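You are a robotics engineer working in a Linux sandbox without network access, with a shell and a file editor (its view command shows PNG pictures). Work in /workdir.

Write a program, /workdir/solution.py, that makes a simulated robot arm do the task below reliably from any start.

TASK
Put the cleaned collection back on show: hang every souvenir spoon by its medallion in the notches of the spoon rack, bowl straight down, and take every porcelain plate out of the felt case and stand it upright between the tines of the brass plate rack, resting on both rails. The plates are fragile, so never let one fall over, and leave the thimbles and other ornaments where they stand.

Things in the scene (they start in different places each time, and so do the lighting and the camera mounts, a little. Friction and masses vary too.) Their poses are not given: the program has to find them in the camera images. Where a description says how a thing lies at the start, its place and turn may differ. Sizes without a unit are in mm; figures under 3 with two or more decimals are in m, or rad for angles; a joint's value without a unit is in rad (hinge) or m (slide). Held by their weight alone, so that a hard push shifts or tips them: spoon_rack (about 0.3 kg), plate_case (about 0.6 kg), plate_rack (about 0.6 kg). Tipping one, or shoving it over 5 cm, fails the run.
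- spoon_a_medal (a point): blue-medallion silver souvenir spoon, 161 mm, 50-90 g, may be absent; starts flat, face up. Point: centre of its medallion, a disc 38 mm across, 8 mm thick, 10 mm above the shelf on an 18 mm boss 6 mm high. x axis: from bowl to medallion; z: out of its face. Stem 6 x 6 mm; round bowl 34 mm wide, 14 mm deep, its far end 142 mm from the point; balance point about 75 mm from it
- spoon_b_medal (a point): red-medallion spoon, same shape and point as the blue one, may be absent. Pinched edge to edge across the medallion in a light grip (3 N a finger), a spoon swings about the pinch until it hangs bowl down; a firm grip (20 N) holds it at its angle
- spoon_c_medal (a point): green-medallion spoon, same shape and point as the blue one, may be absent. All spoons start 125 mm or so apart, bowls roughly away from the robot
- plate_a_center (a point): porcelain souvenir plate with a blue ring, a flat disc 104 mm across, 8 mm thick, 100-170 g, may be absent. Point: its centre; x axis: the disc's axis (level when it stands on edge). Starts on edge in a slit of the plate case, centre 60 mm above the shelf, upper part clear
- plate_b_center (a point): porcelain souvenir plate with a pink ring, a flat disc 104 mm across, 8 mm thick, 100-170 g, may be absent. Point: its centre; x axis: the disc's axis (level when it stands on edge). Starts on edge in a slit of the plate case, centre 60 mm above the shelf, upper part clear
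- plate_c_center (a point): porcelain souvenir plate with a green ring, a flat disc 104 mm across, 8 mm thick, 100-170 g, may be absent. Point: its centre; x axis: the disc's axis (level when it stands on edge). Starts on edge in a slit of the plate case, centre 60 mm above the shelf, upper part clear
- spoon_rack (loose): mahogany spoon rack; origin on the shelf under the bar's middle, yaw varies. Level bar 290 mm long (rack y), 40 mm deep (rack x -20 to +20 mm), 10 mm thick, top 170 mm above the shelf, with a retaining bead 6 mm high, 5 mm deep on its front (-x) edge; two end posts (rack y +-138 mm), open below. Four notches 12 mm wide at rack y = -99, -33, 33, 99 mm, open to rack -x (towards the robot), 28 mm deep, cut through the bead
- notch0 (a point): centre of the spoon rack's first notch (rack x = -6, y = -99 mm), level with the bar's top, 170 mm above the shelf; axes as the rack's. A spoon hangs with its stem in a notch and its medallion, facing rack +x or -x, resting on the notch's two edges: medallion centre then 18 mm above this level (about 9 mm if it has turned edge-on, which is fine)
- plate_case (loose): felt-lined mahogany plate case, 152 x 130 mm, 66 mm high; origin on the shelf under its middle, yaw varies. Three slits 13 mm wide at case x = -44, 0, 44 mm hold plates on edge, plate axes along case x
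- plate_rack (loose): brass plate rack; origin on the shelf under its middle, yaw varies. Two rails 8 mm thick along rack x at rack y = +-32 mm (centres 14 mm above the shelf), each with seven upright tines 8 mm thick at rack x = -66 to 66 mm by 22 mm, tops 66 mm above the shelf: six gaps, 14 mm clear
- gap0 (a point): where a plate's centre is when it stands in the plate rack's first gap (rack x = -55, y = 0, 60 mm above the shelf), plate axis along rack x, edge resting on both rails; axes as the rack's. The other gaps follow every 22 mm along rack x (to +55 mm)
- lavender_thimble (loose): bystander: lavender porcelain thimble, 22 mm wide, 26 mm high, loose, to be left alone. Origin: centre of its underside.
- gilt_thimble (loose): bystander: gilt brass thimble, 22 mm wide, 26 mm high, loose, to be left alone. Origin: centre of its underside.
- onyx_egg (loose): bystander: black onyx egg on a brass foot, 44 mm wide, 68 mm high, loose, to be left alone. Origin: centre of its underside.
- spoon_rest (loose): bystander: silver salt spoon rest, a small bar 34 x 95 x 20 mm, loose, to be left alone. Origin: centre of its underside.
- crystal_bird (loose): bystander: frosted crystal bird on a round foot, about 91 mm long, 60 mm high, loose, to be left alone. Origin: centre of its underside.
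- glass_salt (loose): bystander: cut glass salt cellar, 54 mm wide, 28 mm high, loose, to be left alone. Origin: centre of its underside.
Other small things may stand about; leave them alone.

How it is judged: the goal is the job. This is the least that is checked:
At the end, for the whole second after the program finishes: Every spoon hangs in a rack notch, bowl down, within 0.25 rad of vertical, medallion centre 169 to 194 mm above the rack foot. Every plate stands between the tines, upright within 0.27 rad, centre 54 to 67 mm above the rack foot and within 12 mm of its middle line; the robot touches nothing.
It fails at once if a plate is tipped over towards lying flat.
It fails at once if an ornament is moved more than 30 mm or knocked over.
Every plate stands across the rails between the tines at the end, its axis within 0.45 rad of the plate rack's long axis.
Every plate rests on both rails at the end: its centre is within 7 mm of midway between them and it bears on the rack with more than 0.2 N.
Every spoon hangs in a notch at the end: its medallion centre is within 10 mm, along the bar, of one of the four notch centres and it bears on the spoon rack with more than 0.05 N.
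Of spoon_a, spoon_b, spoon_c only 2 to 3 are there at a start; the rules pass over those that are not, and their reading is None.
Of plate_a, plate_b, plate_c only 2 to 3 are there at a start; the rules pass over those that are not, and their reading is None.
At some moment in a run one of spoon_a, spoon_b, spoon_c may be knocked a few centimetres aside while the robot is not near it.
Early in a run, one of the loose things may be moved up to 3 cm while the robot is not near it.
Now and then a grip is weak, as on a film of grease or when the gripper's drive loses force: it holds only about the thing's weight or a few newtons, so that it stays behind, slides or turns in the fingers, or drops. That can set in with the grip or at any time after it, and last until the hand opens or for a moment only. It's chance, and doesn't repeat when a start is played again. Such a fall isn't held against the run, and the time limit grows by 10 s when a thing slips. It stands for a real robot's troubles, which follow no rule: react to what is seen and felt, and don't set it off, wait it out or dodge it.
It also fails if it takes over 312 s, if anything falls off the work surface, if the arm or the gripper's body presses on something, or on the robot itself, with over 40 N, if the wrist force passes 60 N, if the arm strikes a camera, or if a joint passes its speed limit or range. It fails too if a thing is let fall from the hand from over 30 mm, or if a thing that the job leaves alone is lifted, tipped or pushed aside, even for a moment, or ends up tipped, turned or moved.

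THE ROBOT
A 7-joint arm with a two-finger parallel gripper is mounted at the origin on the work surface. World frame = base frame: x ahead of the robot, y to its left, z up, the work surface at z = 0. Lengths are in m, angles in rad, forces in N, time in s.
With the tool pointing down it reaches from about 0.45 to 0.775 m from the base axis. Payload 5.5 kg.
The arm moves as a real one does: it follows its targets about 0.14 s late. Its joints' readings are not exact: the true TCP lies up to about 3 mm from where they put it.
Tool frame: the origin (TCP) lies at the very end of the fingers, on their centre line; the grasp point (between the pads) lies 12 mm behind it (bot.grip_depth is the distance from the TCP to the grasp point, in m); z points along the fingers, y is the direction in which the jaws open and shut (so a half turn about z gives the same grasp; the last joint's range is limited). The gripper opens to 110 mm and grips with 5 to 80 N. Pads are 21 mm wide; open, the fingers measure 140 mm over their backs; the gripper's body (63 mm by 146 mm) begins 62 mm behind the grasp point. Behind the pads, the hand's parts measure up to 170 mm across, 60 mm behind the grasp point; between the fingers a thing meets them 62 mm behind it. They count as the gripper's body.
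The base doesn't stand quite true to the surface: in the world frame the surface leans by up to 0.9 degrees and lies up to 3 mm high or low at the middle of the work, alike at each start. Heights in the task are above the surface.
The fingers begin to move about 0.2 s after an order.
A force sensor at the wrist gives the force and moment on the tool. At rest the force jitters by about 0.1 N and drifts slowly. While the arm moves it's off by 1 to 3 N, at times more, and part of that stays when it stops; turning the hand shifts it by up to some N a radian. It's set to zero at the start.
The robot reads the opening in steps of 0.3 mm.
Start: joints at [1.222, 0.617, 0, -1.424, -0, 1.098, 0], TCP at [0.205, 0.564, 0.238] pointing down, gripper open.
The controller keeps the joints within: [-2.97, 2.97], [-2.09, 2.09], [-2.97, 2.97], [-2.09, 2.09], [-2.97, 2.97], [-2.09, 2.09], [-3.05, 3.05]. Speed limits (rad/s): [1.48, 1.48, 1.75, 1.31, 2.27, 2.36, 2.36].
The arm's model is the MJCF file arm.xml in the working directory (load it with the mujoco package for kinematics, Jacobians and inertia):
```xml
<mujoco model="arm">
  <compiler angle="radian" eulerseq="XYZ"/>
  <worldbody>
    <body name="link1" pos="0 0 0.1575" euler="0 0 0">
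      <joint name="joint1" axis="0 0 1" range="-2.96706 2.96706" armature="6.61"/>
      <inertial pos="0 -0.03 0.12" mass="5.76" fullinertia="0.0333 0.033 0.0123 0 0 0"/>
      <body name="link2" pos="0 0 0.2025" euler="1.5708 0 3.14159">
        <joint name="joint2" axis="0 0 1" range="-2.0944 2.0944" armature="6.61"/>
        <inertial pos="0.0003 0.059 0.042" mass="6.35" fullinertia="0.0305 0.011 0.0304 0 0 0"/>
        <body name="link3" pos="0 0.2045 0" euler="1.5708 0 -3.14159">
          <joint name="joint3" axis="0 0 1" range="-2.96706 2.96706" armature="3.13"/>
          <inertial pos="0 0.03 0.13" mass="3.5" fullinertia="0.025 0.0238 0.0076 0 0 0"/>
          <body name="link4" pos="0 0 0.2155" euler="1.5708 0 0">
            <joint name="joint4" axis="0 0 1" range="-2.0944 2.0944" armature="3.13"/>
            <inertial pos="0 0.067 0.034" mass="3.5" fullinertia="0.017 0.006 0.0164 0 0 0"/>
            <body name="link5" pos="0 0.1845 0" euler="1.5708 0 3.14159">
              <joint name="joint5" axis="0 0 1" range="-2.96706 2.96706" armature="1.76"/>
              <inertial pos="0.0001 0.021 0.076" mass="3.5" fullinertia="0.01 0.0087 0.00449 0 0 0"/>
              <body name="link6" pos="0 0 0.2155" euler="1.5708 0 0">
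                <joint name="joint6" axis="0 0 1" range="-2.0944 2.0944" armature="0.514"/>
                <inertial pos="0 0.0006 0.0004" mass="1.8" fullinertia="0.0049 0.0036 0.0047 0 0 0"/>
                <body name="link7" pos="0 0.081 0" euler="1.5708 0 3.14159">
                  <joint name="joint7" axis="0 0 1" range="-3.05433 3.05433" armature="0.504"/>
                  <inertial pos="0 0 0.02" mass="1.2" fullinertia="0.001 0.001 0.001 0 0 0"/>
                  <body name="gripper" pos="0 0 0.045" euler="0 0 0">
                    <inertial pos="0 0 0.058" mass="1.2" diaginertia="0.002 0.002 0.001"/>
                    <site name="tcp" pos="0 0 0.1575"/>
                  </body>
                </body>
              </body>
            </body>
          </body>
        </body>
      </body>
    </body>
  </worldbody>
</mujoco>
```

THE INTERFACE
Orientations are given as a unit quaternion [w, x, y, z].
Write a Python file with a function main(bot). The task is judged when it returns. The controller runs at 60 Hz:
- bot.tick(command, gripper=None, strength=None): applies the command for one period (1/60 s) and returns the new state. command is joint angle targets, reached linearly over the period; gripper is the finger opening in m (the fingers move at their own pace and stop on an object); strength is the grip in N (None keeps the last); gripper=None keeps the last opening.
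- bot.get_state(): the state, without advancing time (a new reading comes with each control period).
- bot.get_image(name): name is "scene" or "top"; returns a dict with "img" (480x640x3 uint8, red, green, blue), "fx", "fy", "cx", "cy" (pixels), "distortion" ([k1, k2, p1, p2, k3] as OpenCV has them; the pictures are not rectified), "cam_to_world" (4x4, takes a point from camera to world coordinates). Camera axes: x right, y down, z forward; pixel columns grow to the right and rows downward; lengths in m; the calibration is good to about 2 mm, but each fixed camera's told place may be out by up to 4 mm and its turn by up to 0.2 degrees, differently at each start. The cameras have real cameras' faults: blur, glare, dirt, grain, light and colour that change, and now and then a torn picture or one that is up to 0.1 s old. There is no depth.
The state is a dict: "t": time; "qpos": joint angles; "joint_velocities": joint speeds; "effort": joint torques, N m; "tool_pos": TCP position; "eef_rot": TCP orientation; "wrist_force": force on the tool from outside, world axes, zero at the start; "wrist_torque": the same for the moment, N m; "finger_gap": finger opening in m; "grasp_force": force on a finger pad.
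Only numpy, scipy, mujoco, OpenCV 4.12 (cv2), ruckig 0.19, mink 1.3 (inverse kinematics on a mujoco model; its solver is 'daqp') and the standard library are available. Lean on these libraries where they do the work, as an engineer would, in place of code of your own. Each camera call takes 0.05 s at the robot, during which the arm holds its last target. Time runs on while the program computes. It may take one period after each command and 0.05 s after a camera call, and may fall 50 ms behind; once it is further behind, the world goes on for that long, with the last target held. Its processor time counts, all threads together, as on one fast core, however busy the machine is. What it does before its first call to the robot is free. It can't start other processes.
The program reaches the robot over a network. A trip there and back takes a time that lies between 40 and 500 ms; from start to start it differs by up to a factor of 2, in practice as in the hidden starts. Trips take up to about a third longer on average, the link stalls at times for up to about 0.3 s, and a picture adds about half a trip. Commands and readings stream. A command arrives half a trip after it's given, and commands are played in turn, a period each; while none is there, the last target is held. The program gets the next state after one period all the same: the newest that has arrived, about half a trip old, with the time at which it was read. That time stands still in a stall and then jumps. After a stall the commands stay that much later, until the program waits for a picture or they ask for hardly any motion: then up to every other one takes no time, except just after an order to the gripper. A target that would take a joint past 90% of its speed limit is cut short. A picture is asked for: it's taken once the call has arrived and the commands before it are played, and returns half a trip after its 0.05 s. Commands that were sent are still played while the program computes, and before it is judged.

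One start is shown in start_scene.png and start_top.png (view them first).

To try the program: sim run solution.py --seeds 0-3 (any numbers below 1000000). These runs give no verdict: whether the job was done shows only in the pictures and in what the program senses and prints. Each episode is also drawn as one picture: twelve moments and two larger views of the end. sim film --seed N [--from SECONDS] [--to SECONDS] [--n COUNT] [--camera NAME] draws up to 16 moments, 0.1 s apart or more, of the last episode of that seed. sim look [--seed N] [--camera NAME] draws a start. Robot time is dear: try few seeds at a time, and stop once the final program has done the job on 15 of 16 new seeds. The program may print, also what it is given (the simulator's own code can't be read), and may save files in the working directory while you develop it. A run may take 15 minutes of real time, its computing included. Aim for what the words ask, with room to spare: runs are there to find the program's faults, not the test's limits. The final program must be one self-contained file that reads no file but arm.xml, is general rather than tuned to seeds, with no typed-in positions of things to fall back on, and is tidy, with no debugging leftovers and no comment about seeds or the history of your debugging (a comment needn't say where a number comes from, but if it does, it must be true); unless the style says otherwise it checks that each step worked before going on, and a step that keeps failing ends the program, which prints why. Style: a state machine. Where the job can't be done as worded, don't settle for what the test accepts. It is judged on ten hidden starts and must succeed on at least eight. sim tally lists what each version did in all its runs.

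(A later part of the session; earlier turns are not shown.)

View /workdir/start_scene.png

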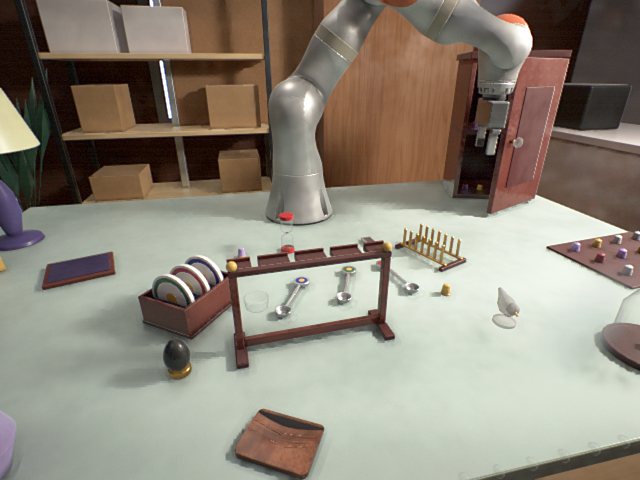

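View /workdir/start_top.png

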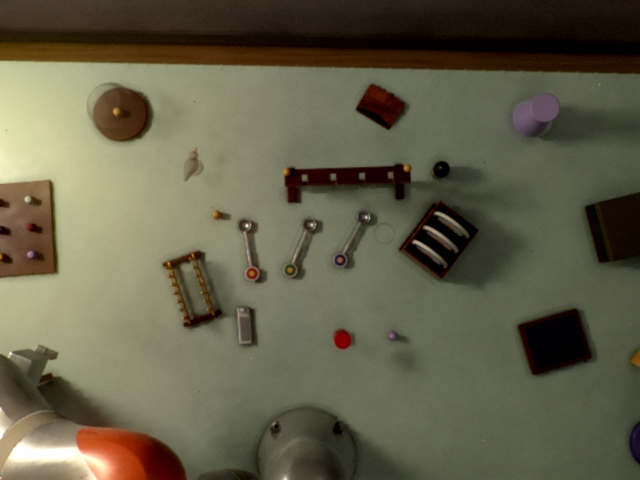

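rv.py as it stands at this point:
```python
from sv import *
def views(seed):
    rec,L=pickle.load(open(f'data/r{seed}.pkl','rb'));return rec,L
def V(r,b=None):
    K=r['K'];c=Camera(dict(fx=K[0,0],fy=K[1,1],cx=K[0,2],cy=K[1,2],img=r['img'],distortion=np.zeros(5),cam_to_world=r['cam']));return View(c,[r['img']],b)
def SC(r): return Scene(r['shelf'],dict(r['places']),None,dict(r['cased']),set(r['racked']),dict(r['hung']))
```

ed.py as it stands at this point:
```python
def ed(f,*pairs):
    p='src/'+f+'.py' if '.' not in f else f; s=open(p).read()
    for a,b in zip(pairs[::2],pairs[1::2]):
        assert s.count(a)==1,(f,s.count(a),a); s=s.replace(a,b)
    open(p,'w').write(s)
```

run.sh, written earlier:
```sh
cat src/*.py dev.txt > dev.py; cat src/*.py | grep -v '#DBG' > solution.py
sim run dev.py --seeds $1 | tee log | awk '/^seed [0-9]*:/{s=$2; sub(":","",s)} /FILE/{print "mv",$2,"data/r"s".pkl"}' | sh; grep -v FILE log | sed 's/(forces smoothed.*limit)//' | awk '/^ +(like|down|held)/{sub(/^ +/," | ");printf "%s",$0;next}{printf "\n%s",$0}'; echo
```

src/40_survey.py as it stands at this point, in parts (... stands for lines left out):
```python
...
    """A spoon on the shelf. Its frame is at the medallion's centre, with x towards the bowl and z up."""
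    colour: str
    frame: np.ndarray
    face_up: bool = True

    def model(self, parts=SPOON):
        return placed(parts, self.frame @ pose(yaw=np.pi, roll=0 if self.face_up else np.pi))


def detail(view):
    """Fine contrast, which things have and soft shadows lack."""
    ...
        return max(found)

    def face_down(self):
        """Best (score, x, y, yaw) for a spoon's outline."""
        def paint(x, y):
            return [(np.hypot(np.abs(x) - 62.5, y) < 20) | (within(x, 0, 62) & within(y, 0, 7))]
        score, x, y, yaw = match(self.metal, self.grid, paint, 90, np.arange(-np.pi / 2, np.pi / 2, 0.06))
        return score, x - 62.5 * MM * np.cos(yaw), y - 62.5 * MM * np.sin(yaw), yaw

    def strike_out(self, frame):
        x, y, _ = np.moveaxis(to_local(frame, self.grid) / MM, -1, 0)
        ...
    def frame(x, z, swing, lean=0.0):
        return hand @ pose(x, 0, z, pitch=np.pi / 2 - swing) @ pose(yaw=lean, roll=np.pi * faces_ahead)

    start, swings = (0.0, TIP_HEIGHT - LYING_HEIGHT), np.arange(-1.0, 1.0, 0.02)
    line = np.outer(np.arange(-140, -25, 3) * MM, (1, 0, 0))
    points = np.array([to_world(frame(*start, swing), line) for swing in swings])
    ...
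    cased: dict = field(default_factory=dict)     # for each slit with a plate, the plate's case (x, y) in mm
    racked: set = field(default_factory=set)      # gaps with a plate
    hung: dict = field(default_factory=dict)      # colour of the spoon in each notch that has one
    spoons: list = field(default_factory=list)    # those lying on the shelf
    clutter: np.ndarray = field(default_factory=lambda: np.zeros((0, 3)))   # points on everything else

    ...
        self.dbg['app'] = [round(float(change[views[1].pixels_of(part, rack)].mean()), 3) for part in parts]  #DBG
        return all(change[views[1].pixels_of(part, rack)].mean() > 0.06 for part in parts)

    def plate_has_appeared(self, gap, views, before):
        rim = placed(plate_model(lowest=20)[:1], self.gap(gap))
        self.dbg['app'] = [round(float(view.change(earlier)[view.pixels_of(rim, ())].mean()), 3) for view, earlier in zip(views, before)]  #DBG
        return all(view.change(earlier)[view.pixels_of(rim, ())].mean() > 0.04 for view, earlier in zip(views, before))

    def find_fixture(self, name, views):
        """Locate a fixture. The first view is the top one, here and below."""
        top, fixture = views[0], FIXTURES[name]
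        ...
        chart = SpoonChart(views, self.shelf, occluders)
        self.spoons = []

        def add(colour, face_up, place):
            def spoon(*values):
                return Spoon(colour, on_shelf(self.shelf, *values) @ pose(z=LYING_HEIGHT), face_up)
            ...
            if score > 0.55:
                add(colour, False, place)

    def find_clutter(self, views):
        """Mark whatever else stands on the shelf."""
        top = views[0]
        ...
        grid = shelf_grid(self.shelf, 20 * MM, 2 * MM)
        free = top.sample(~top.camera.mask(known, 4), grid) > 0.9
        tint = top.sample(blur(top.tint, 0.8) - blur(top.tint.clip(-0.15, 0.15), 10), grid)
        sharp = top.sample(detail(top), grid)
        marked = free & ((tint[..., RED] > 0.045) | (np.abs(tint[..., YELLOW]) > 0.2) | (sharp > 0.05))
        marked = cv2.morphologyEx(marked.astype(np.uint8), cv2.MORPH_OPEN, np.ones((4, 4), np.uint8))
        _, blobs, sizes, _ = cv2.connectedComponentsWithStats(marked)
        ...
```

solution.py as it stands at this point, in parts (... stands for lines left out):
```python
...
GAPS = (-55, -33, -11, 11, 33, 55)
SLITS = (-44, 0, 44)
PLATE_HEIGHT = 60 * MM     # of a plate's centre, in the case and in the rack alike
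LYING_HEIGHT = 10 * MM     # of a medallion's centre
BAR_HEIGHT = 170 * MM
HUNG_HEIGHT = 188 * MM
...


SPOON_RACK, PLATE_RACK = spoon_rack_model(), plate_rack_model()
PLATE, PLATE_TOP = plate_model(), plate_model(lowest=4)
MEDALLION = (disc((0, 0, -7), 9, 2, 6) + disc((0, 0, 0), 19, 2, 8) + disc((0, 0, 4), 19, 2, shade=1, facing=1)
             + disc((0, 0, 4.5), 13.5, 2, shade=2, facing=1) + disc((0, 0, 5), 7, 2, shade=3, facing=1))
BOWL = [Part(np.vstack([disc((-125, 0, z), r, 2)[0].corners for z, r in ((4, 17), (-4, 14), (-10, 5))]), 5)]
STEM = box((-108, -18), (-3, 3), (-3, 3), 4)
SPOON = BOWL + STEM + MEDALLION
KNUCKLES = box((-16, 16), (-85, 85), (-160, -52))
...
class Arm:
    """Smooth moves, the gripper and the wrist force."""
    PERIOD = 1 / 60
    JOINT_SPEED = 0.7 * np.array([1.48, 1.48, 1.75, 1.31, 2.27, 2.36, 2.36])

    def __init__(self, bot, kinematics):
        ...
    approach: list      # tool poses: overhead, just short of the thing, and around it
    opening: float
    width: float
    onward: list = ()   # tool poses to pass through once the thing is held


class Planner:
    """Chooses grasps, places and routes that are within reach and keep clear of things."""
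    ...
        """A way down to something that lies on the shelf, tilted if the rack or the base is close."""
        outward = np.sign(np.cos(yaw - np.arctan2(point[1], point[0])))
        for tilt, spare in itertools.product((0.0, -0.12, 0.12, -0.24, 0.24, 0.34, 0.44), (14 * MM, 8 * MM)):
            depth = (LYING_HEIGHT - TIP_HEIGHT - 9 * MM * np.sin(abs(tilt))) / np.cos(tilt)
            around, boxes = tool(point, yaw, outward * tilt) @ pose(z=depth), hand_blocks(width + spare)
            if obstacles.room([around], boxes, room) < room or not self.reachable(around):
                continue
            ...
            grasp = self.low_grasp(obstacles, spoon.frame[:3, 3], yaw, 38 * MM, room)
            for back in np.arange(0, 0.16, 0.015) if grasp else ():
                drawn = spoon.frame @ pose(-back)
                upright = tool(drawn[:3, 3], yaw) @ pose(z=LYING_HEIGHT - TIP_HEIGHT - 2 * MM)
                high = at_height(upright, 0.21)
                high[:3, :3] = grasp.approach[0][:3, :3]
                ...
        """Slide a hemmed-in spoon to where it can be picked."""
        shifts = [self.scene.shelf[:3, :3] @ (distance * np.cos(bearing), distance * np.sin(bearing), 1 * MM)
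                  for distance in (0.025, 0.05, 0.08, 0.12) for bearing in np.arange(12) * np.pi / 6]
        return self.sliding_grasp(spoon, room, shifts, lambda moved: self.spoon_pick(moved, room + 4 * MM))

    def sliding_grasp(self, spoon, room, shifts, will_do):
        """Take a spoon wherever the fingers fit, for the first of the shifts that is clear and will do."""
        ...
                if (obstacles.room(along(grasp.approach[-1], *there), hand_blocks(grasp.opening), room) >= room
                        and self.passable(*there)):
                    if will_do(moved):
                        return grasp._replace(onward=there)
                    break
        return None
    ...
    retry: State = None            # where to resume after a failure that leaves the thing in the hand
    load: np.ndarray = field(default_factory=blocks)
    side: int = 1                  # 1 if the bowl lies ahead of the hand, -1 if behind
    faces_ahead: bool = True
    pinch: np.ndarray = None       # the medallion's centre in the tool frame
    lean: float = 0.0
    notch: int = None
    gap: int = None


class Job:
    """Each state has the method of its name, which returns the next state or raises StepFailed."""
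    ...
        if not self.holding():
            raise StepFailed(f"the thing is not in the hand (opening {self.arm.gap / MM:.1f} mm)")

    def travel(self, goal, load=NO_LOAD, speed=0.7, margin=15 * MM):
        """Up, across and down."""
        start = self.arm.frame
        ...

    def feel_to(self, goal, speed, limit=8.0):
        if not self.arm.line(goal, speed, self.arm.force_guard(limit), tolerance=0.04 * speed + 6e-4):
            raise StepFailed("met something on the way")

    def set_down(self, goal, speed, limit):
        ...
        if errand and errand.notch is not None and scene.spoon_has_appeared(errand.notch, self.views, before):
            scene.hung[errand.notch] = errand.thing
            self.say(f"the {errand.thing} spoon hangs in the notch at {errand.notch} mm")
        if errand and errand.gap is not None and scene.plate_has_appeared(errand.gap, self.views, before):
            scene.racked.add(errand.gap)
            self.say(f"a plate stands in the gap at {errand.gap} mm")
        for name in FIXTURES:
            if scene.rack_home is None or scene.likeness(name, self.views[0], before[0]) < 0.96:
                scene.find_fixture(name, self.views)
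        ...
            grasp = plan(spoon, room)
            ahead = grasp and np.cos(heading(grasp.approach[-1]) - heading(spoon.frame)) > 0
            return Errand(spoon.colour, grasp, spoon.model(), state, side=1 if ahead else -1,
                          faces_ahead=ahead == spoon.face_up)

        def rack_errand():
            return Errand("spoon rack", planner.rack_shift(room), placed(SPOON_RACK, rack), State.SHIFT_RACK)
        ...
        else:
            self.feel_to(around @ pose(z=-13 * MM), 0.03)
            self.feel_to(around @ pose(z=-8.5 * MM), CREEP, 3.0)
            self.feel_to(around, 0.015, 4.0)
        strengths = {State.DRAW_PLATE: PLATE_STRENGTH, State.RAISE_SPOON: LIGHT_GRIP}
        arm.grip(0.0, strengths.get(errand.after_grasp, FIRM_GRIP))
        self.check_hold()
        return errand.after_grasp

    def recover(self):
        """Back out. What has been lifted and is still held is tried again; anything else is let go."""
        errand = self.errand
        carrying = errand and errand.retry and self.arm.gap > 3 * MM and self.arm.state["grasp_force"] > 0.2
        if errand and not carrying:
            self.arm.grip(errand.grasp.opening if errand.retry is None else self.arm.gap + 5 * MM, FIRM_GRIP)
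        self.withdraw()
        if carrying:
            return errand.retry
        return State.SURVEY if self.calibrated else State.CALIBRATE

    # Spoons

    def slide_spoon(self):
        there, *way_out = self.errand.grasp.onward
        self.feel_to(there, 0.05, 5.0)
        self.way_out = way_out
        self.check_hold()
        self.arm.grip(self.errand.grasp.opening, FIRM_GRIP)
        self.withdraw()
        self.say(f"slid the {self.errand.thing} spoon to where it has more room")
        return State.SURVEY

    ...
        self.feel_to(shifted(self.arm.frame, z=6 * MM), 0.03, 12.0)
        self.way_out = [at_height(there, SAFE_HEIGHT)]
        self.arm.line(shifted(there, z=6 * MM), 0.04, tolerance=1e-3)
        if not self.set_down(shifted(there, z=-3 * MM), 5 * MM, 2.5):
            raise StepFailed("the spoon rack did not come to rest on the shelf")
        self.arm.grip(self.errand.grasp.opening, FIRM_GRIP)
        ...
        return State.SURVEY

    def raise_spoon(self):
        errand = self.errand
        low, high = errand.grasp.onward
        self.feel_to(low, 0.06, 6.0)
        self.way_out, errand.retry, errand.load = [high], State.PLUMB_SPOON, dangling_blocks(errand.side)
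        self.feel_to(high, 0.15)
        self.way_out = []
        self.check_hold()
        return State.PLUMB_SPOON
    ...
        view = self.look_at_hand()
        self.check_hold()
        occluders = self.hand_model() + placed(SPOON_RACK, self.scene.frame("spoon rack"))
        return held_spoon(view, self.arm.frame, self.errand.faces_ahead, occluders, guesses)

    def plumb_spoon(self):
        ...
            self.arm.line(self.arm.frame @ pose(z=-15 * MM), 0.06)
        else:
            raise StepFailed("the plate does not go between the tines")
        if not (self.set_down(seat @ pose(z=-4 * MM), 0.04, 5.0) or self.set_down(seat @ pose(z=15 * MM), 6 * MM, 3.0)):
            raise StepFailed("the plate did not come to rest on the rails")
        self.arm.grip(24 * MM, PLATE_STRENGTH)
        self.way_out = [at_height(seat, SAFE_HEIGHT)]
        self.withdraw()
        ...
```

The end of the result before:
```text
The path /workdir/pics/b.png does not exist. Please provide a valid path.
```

```bash
cd /workdir; export OMP_NUM_THREADS=1 OPENBLAS_NUM_THREADS=1; sed -i 's/s.model for/s.model() for/' sv.py; python - <<'E'
from rv import *
o=[]
rec,L=views(43);i=[i for i,r in enumerate(rec) if r['st']=='survey'][::2][4];vs=[V(r) for r in rec[i:i+2]];sc=SC(rec[i+2]);sc.find_spoons(vs,set());sc.find_clutter(vs)
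o.append(cv2.resize(overlay(sc,vs[0])[350:650,280:730],None,fx=2,fy=2))
P=Planner(sc,Kinematics());s=sc.spoons[0];O=Obstacles(sc,s.colour);print(O.room([s.frame],LYING_SPOON))
for x in (0,42,60,75,90,125):
    print(x,[bool(P.low_grasp(O,to_world(s.frame,(x*MM,0,0)),heading(s.frame)+t,{0:.038,125:.034}.get(x,.006),.004)) for t in (0,.4,-.4,.75,-.75)])
for s in(7,14,36):
    sc,vs=survey(s);o.append(overlay(sc,vs[0])[200:800,180:1080])
cv2.imwrite('pics/b.png',np.vstack([np.hstack(o[:2]),np.hstack(o[2:])]))
E
```

View /workdir/pics/b.png

```text
0.02768093818115435
0 [False, False, False, False, True]
42 [True, True, True, True, True]
60 [True, True, True, True, True]
75 [True, True, True, True, True]
90 [True, True, True, True, True]
125 [True, True, True, True, True]
7 [1.3 0.7 0.9 0.5 0.1] [[-45, 1], [-1, 0], [43, 1]] {'green': 0.92, 'red': 0.92, 'blue': 0.42, 'salt': (128.92, array([ 0.53, -0.22]))}
14 [1.2 0.9 1.1 0.6 0.1] [[-44, 2], [0, -1], [43, 3]] {'green': 0.93, 'red': 0.92, 'blue': 0.88, 'salt': (92.38, array([ 0.59, -0.24]))}
36 [1.3 1.  1.  0.6 0.1] [[-44, -1], [0, 1], [44, 2]] {'blue': 0.94, 'green': 0.93, 'red': 0.93, 'salt': (144.16, array([ 0.6 , -0.19]))}
```

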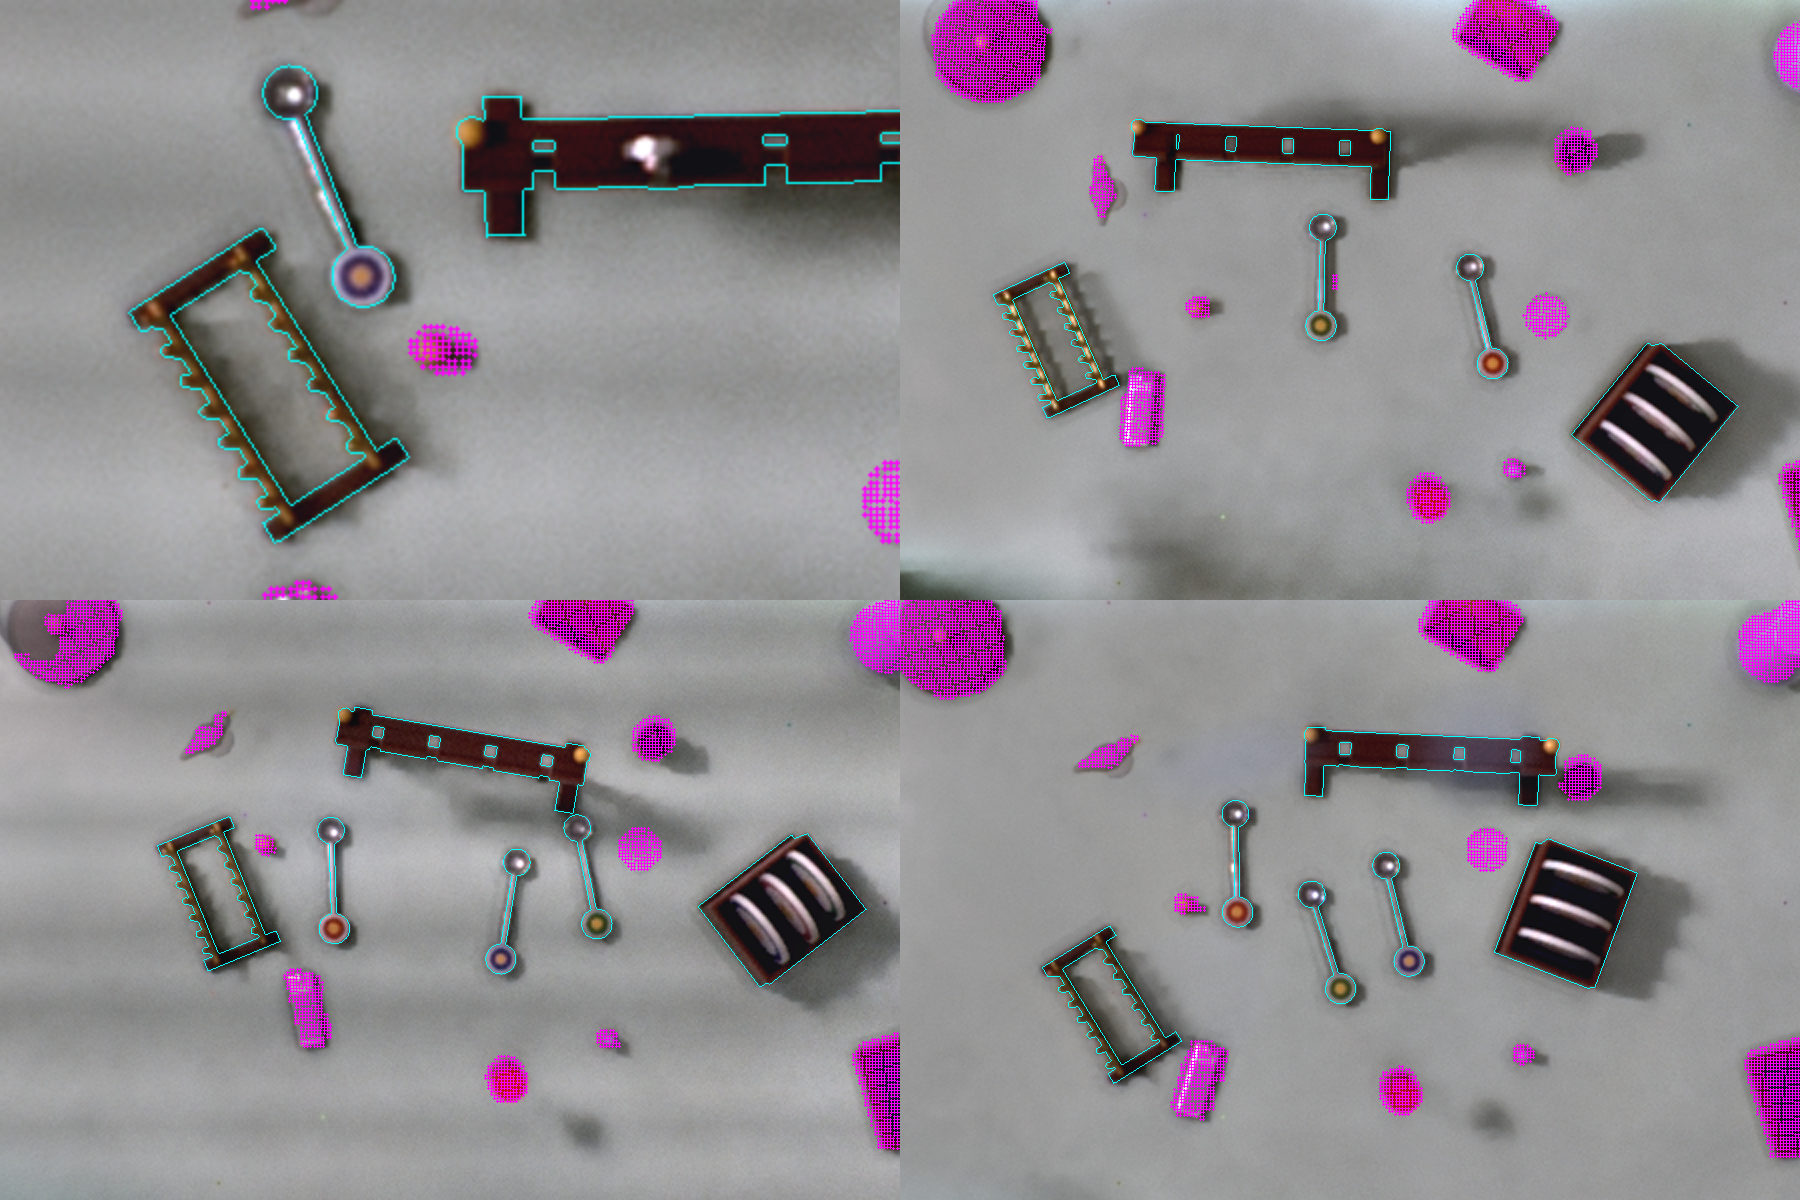

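```bash
cd /workdir; export OMP_NUM_THREADS=1 OPENBLAS_NUM_THREADS=1; python - <<'E'
from ed import ed
ed('60_plan','''once the thing is held
''','''once the thing is held
    leaving: list = ()  # and after it has been put down
''','return grasp._replace(onward=there)','return grasp._replace(onward=there[:1], leaving=there[1:])',
'''        return self.sliding_grasp(spoon, room, shifts, lambda moved: self.spoon_pick(moved, room + 4 * MM))
''','''        return (self.sliding_grasp(spoon, room, shifts, lambda moved: self.is_free(moved, room))
                or self.spoon_transfer(spoon, room))

    def is_free(self, spoon, room):
        return not self.trapped(spoon) and self.spoon_pick(spoon, room + 4 * MM) is not None

    def spoon_transfer(self, spoon, room):
        """Lift a spoon level by its balance point, and carry it over everything to an open spot."""
        obstacles, yaw = Obstacles(self.scene, but=spoon.colour), wrap(heading(spoon.frame), np.pi)
        holds = (self.low_grasp(obstacles, to_world(spoon.frame, (x * MM, 0, 0)), yaw, 6 * MM, room) for x in (75, 62, 88))
        grasp = next(filter(None, holds), None)
        if not grasp:
            return None
        rising = grasp.approach[::-1]
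        held = np.linalg.inv(rising[0]) @ spoon.frame
        if obstacles.room([frame @ held for frame in along(*rising)[1:]], LYING_SPOON) < room:
            return None
        spots = spots_at(0.0)
        for x, y, _ in spots[np.argsort(np.linalg.norm(spots - spoon.frame[:3, 3], axis=1))]:
            moved = Spoon.lying(self.scene.shelf, spoon.colour, spoon.face_up, x, y, heading(spoon.frame))
            there = [shifted(moved.frame @ np.linalg.inv(spoon.frame) @ frame, z=1.5 * MM) for frame in grasp.approach]
            if (obstacles.room([frame @ held for frame in along(*there)[::-1]], LYING_SPOON) > 20 * MM
                    and obstacles.room(along(*there), hand_blocks(grasp.opening)) > 10 * MM
                    and self.passable(rising[-1], *there) and self.is_free(moved, room)):
                return grasp._replace(onward=rising[1:] + there, leaving=there[1::-1])
        return None
''','''            depth = (LYING_HEIGHT - TIP_HEIGHT - 9 * MM * np.sin(abs(tilt))) / np.cos(tilt)
''','''            depth = (to_local(self.scene.shelf, point)[2] - TIP_HEIGHT - 9 * MM * np.sin(abs(tilt))) / np.cos(tilt)
''','pose(z=LYING_HEIGHT - TIP_HEIGHT - 2 * MM)','pose(z=LYING_HEIGHT[spoon.face_up] - TIP_HEIGHT - 2 * MM)')
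ed('10_models',"LYING_HEIGHT = 10 * MM     # of a medallion's centre","LYING_HEIGHT = {True: 10 * MM, False: 4 * MM}   # of a medallion's centre, face up and face down")
ed('40_survey','TIP_HEIGHT - LYING_HEIGHT)','TIP_HEIGHT - LYING_HEIGHT[True])','''    face_up: bool = True
''','''    face_up: bool

    @classmethod
    def lying(cls, shelf, colour, face_up, *place):
        return cls(colour, on_shelf(shelf, *place) @ pose(z=LYING_HEIGHT[face_up]), face_up)
''','''        sharp = top.sample(detail(top), grid)
''','''        sharp = top.sample(detail(top) * ~within(top.tint[..., LIGHT] + 0.55, 0, 0.4), grid)   # shadows aside
''','''        """Best (score, x, y, yaw) for a spoon's outline."""''','''        """Score of the best match to a spoon's outline, and the (x, y, yaw) of a medallion at either end."""''',
'''        return score, x - 62.5 * MM * np.cos(yaw), y - 62.5 * MM * np.sin(yaw), yaw
''','''        return score, [(x - 62.5 * MM * np.cos(a), y - 62.5 * MM * np.sin(a), a) for a in (yaw, wrap(yaw + np.pi))]
''',"    spoons: list","    bowls: list = field(default_factory=list)     # where a supposed medallion proved to be a bowl\n    spoons: list")
s=open('src/40_survey.py').read()
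a=s.index("        def add(colour");b=s.index("    def find_clutter")
s=s[:a]+'''        def fitted(colour, face_up, x, y, yaw):
            """Quality and spoon. The stem is left out, being too like its own shadow."""
            spoon = partial(Spoon.lying, self.shelf, colour, face_up)
            spot, first = fit(views, lambda v: spoon(*v, yaw).model(MEDALLION), (x, y), (MM, MM), occluders, 5)
            turn, second = fit(views, lambda v: spoon(*spot, *v).model(BOWL), [yaw], [0.01], occluders, 5)
            return first + second - any(np.hypot(*(spot - bowl)) < 15 * MM for bowl in self.bowls), spoon(*spot, *turn)

        def add(*candidates):
            self.dbg['ends'] = [round(float(c[0]), 2) for c in candidates]  #DBG
            self.spoons.append(max(candidates, key=lambda candidate: candidate[0])[1])
            chart.strike_out(self.spoons[-1].frame)

        missing = set(RINGS) - set(self.hung.values())
        while missing:
            score, *place, colour = max((*chart.face_up(colour), colour) for colour in missing)
            self.dbg[colour[0]] = round(float(score), 2)  #DBG
            if score < 0.68:
                break
            add(fitted(colour, True, *place))
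            missing.remove(colour)
        self.dbg.pop('ends', 0)  #DBG
        for colour in sorted(missing & expected):
            score, ends = chart.face_down()
            self.dbg['down'] = round(float(score), 2)  #DBG
            if score > 0.65:
                add(*(fitted(colour, False, *end) for end in ends))

'''+s[b:]
a=s.index("    def plate_has_appeared");b=s.index("    def find_fixture")
s=s[:a]+'''    def gap_filled(self, aimed_at, seated, top, earlier):
        """The gap over which a plate's rim is new in the top view, or None. Less will do if it was felt to seat."""
        change = top.change(earlier)
        scores = {x: change[top.camera.mask(placed(PLATE_RIM, self.gap(x)), 0)].mean() for x in set(GAPS) - self.racked}
        self.dbg['app'] = round(float(scores[aimed_at]), 2)  #DBG
        gap = aimed_at if seated else max(scores, key=scores.get)
        return gap if scores[gap] > (0.08 if seated else 0.22) else None

'''+s[b:]
open('src/40_survey.py','w').write(s)
ed('10_models','PLATE, PLATE_TOP = plate_model(), plate_model(lowest=4)','PLATE, PLATE_TOP, PLATE_RIM = plate_model(), plate_model(lowest=4), plate_model(lowest=20)[:1]',
"shade=3, facing=1))","shade=3, facing=1)\n             + disc((0, 0, -4), 19, 2, shade=1, facing=-1) + disc((0, 0, -7), 9, 2, 6, shade=2, facing=-1)\n             + disc((0, 0, -10), 9, 2, shade=3, facing=-1))")
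ed('50_arm','JOINT_SPEED = 0.7','JOINT_SPEED = 0.78')
ed('70_job','''        if errand and errand.gap is not None and scene.plate_has_appeared(errand.gap, self.views, before):
            scene.racked.add(errand.gap)
            self.say(f"a plate stands in the gap at {errand.gap} mm")
''','''        if errand and errand.gap is not None:
            if (gap := scene.gap_filled(errand.gap, errand.seated, self.views[0], before[0])) is not None:
                scene.racked.add(gap)
                self.say(f"a plate stands in the gap at {gap} mm")
''','    gap: int = None\n','    gap: int = None\n    seated: bool = False\n','    faces_ahead: bool = True\n','    face_up: bool = True\n',
''' else -1,
                          faces_ahead=ahead == spoon.face_up)''',' else -1, face_up=spoon.face_up)','''        return held_spoon(view, self.arm.frame, self.errand.faces_ahead,''','''        return held_spoon(view, self.arm.frame, (self.errand.side > 0) == self.errand.face_up,''',
'''        self.arm.grip(24 * MM''','''        self.errand.seated = True
        self.arm.grip(24 * MM''','pose(z=15 * MM), 6','pose(z=24 * MM), 6','z=-3 * MM), 5 * MM, 2.5','z=-3 * MM), CREEP, 2.5','speed=0.7, margin','speed=0.85, margin',
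'''        there, *way_out = self.errand.grasp.onward
        self.feel_to(there, 0.05, 5.0)
        self.way_out = way_out
        self.check_hold()
        self.arm.grip(self.errand.grasp.opening, FIRM_GRIP)
''','''        grasp = self.errand.grasp
        if len(grasp.onward) == 1:
            self.feel_to(grasp.onward[0], 0.05, 5.0)
        else:
            for frame in grasp.onward:
                self.way_out = [at_height(frame, SAFE_HEIGHT)]
                self.arm.line(frame, 0.03 if frame is grasp.onward[-1] else 0.25, tolerance=2e-3)
                self.check_hold()
        self.way_out = list(grasp.leaving)
        self.check_hold()
        self.arm.grip(grasp.opening, FIRM_GRIP)
''','f"slid the','f"moved the','''            self.feel_to(around, 0.015, 4.0)
''','''            self.feel_to(around, 0.015 if errand.face_up else CREEP, 4.0)
            if not errand.face_up:   # it lies so low that the finger tips must find the shelf
                arm.line(shifted(around, z=-6 * MM), CREEP / 2, arm.force_guard(2.5), 4e-4)
                arm.line(shifted(arm.frame, z=-0.5 * MM), CREEP, tolerance=4e-4)
''','''FIRM_GRIP))
        self.check_hold()''','''FIRM_GRIP))
        if not errand.face_up and errand.grasp.width - 2.5 * MM > arm.gap:
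            self.scene.bowls.append(around[:2, 3])
        self.check_hold()''',
'''        errand = self.errand
        clear = shifted(errand.grasp.approach[-1], z=0.125)
        self.way_out, errand.retry, errand.load = [clear], State.CARRY_PLATE, HELD_PLATE
        self.feel_to(clear, 0.13)
        self.way_out = []
        self.check_hold()
''','''        """Lift the plate out of its slit; if the grip weakens while it is still in there, put it back."""
        arm, errand = self.arm, self.errand
        around, snagged = errand.grasp.approach[-1], arm.force_guard(10.0)
        if not arm.line(shifted(around, z=0.125), 0.13,
                        lambda: snagged() or arm.state["grasp_force"] < 0.6 * PLATE_STRENGTH):
            self.way_out = [errand.grasp.approach[0]]
            self.check_hold()
            arm.line(shifted(around, z=2 * MM), 0.08, tolerance=2e-3)
            raise StepFailed("the grip went weak or the plate snagged, so it was put back")
        self.way_out, errand.retry, errand.load = [], State.CARRY_PLATE, HELD_PLATE
        self.check_hold()
''','while it is still in there','on the way')
ed('dev.txt',"r<.85","r<.7")
E
sed -i 's/grep -v FILE log/grep -v -e FILE -e drawn -e printed: log/' run.sh; sh run.sh 100-107 > out; grep -vE "hangs in|stands in" out | sed -E 's/\[\[[^A-Z(]*\]\] //; s/\[ *[-0-9. ]{25,}\] //'
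```

```text

seed 100: stopped at 33.42 s: the program stopped with an error, or used up its computing time (33.42 s, 3.61 s of it while the program computed)
  peaks : {'wrist_N': 9.96, 'joint_speed': 0.78}
    Traceback (most recent call last):
      File "/workdir/dev.py", line 1724, in main
        try:j.run()
            ~~~~~^^
      File "/workdir/dev.py", line 1330, in run
        state = getattr(self, state.name.lower())()
      File "/workdir/dev.py", line 1711, in f
        s.cur=n;t=s.arm.state['t'];r=getattr(Job,n)(s)
                                     ~~~~~~~~~~~~~~^^^
      File "/workdir/dev.py", line 1462, in survey
        scene.find_spoons(self.views, self.colours)
        ~~~~~~~~~~~~~~~~~^^^^^^^^^^^^^^^^^^^^^^^^^^
      File "/workdir/dev.py", line 721, in find_spoons
        add(fitted(colour, True, *place))
            ~~~~~~^^^^^^^^^^^^^^^^^^^^^^
      File "/workdir/dev.py", line 705, in fitted
        spoon = partial(Spoon.lying, self.shelf, colour, face_up)
                ^^^^^^^
    NameError: name 'partial' is not defined
       shelf [-3.94  5.99  2.08] [-1.31 -0.53 -1.47  2.61  0.35 -0.19  0.  ]
seed 101: stopped at 37.28 s: the program stopped with an error, or used up its computing time (37.28 s, 3.44 s of it while the program computed)
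  peaks : {'wrist_N': 5.54, 'joint_speed': 0.78}
    Traceback (most recent call last):
      File "/workdir/dev.py", line 1724, in main
        try:j.run()
            ~~~~~^^
      File "/workdir/dev.py", line 1330, in run
        state = getattr(self, state.name.lower())()
      File "/workdir/dev.py", line 1711, in f
        s.cur=n;t=s.arm.state['t'];r=getattr(Job,n)(s)
                                     ~~~~~~~~~~~~~~^^^
      File "/workdir/dev.py", line 1462, in survey
        scene.find_spoons(self.views, self.colours)
        ~~~~~~~~~~~~~~~~~^^^^^^^^^^^^^^^^^^^^^^^^^^
      File "/workdir/dev.py", line 721, in find_spoons
        add(fitted(colour, True, *place))
            ~~~~~~^^^^^^^^^^^^^^^^^^^^^^
      File "/workdir/dev.py", line 705, in fitted
        spoon = partial(Spoon.lying, self.shelf, colour, face_up)
                ^^^^^^^
    NameError: name 'partial' is not defined
       shelf [-2.58  8.82  1.52] [ 0.41 -0.06 -1.34  1.48 -0.1  -0.33  0.  ]
seed 102: stopped at 39.58 s: the program stopped with an error, or used up its computing time (39.58 s, 3.68 s of it while the program computed)
  peaks : {'wrist_N': 9.23, 'joint_speed': 0.78}
    Traceback (most recent call last):
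      File "/workdir/dev.py", line 1724, in main
        try:j.run()
            ~~~~~^^
      File "/workdir/dev.py", line 1330, in run
        state = getattr(self, state.name.lower())()
      File "/workdir/dev.py", line 1711, in f
        s.cur=n;t=s.arm.state['t'];r=getattr(Job,n)(s)
                                     ~~~~~~~~~~~~~~^^^
      File "/workdir/dev.py", line 1462, in survey
        scene.find_spoons(self.views, self.colours)
        ~~~~~~~~~~~~~~~~~^^^^^^^^^^^^^^^^^^^^^^^^^^
      File "/workdir/dev.py", line 721, in find_spoons
        add(fitted(colour, True, *place))
            ~~~~~~^^^^^^^^^^^^^^^^^^^^^^
      File "/workdir/dev.py", line 705, in fitted
        spoon = partial(Spoon.lying, self.shelf, colour, face_up)
                ^^^^^^^
    NameError: name 'partial' is not defined
       shelf [-0.22 10.57  0.29] [-0.19 -0.96 -0.83  1.31 -0.23 -0.22 -0.  ]
seed 103: stopped at 35.68 s: the program stopped with an error, or used up its computing time (35.68 s, 4.42 s of it while the program computed)
  peaks : {'wrist_N': 10.38, 'joint_speed': 0.78}
    Traceback (most recent call last):
      File "/workdir/dev.py", line 1724, in main
        try:j.run()
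            ~~~~~^^
      File "/workdir/dev.py", line 1330, in run
        state = getattr(self, state.name.lower())()
      File "/workdir/dev.py", line 1711, in f
        s.cur=n;t=s.arm.state['t'];r=getattr(Job,n)(s)
                                     ~~~~~~~~~~~~~~^^^
      File "/workdir/dev.py", line 1462, in survey
        scene.find_spoons(self.views, self.colours)
        ~~~~~~~~~~~~~~~~~^^^^^^^^^^^^^^^^^^^^^^^^^^
      File "/workdir/dev.py", line 721, in find_spoons
        add(fitted(colour, True, *place))
            ~~~~~~^^^^^^^^^^^^^^^^^^^^^^
      File "/workdir/dev.py", line 705, in fitted
        spoon = partial(Spoon.lying, self.shelf, colour, face_up)
                ^^^^^^^
    NameError: name 'partial' is not defined
       shelf [-5.67  6.75  3.03] [-0.42  0.15 -1.83  1.18  0.24  0.01 -0.  ]
seed 104: stopped at 34.37 s: the program stopped with an error, or used up its computing time (34.37 s, 3.42 s of it while the program computed)
  peaks : {'wrist_N': 10.8, 'joint_speed': 0.78}
    Traceback (most recent call last):
      File "/workdir/dev.py", line 1724, in main
        try:j.run()
            ~~~~~^^
      File "/workdir/dev.py", line 1330, in run
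        state = getattr(self, state.name.lower())()
      File "/workdir/dev.py", line 1711, in f
        s.cur=n;t=s.arm.state['t'];r=getattr(Job,n)(s)
                                     ~~~~~~~~~~~~~~^^^
      File "/workdir/dev.py", line 1462, in survey
        scene.find_spoons(self.views, self.colours)
        ~~~~~~~~~~~~~~~~~^^^^^^^^^^^^^^^^^^^^^^^^^^
      File "/workdir/dev.py", line 721, in find_spoons
        add(fitted(colour, True, *place))
            ~~~~~~^^^^^^^^^^^^^^^^^^^^^^
      File "/workdir/dev.py", line 705, in fitted
        spoon = partial(Spoon.lying, self.shelf, colour, face_up)
                ^^^^^^^
    NameError: name 'partial' is not defined
       shelf [-2.71  6.31  1.15] [-0.03 -0.46 -1.28  1.47 -0.43 -0.22  0.  ]
seed 105: stopped at 35.87 s: the program stopped with an error, or used up its computing time (35.87 s, 3.09 s of it while the program computed)
  peaks : {'wrist_N': 6.15, 'joint_speed': 0.78}
    Traceback (most recent call last):
      File "/workdir/dev.py", line 1724, in main
        try:j.run()
            ~~~~~^^
      File "/workdir/dev.py", line 1330, in run
        state = getattr(self, state.name.lower())()
      File "/workdir/dev.py", line 1711, in f
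        s.cur=n;t=s.arm.state['t'];r=getattr(Job,n)(s)
                                     ~~~~~~~~~~~~~~^^^
      File "/workdir/dev.py", line 1462, in survey
        scene.find_spoons(self.views, self.colours)
        ~~~~~~~~~~~~~~~~~^^^^^^^^^^^^^^^^^^^^^^^^^^
      File "/workdir/dev.py", line 721, in find_spoons
        add(fitted(colour, True, *place))
            ~~~~~~^^^^^^^^^^^^^^^^^^^^^^
      File "/workdir/dev.py", line 705, in fitted
        spoon = partial(Spoon.lying, self.shelf, colour, face_up)
                ^^^^^^^
    NameError: name 'partial' is not defined
       shelf [ 4.91  6.48 -3.18] [-0.05 -0.28 -0.17  0.16  0.15  0.08  0.  ]
seed 106: stopped at 36.75 s: the program stopped with an error, or used up its computing time (36.75 s, 3.55 s of it while the program computed)
  peaks : {'wrist_N': 8.0, 'joint_speed': 0.78}
    Traceback (most recent call last):
      File "/workdir/dev.py", line 1724, in main
        try:j.run()
            ~~~~~^^
      File "/workdir/dev.py", line 1330, in run
        state = getattr(self, state.name.lower())()
      File "/workdir/dev.py", line 1711, in f
        s.cur=n;t=s.arm.state['t'];r=getattr(Job,n)(s)
                                     ~~~~~~~~~~~~~~^^^
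      File "/workdir/dev.py", line 1462, in survey
        scene.find_spoons(self.views, self.colours)
        ~~~~~~~~~~~~~~~~~^^^^^^^^^^^^^^^^^^^^^^^^^^
      File "/workdir/dev.py", line 721, in find_spoons
        add(fitted(colour, True, *place))
            ~~~~~~^^^^^^^^^^^^^^^^^^^^^^
      File "/workdir/dev.py", line 705, in fitted
        spoon = partial(Spoon.lying, self.shelf, colour, face_up)
                ^^^^^^^
    NameError: name 'partial' is not defined
       shelf [-4.52  5.96  2.43] [-0.49 -0.88 -1.23  0.95 -0.35 -0.1  -0.  ]
seed 107: stopped at 32.40 s: the program stopped with an error, or used up its computing time (32.4 s, 3.58 s of it while the program computed)
  peaks : {'wrist_N': 7.49, 'joint_speed': 0.78}
    Traceback (most recent call last):
      File "/workdir/dev.py", line 1724, in main
        try:j.run()
            ~~~~~^^
      File "/workdir/dev.py", line 1330, in run
        state = getattr(self, state.name.lower())()
      File "/workdir/dev.py", line 1711, in f
        s.cur=n;t=s.arm.state['t'];r=getattr(Job,n)(s)
                                     ~~~~~~~~~~~~~~^^^
      File "/workdir/dev.py", line 1462, in survey
        scene.find_spoons(self.views, self.colours)
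        ~~~~~~~~~~~~~~~~~^^^^^^^^^^^^^^^^^^^^^^^^^^
      File "/workdir/dev.py", line 721, in find_spoons
        add(fitted(colour, True, *place))
            ~~~~~~^^^^^^^^^^^^^^^^^^^^^^
      File "/workdir/dev.py", line 705, in fitted
        spoon = partial(Spoon.lying, self.shelf, colour, face_up)
                ^^^^^^^
    NameError: name 'partial' is not defined
       shelf [-3.71  7.93  2.4 ] [-0.51 -0.15 -1.58  1.4  -0.85 -0.73  0.  ]
8 run
```

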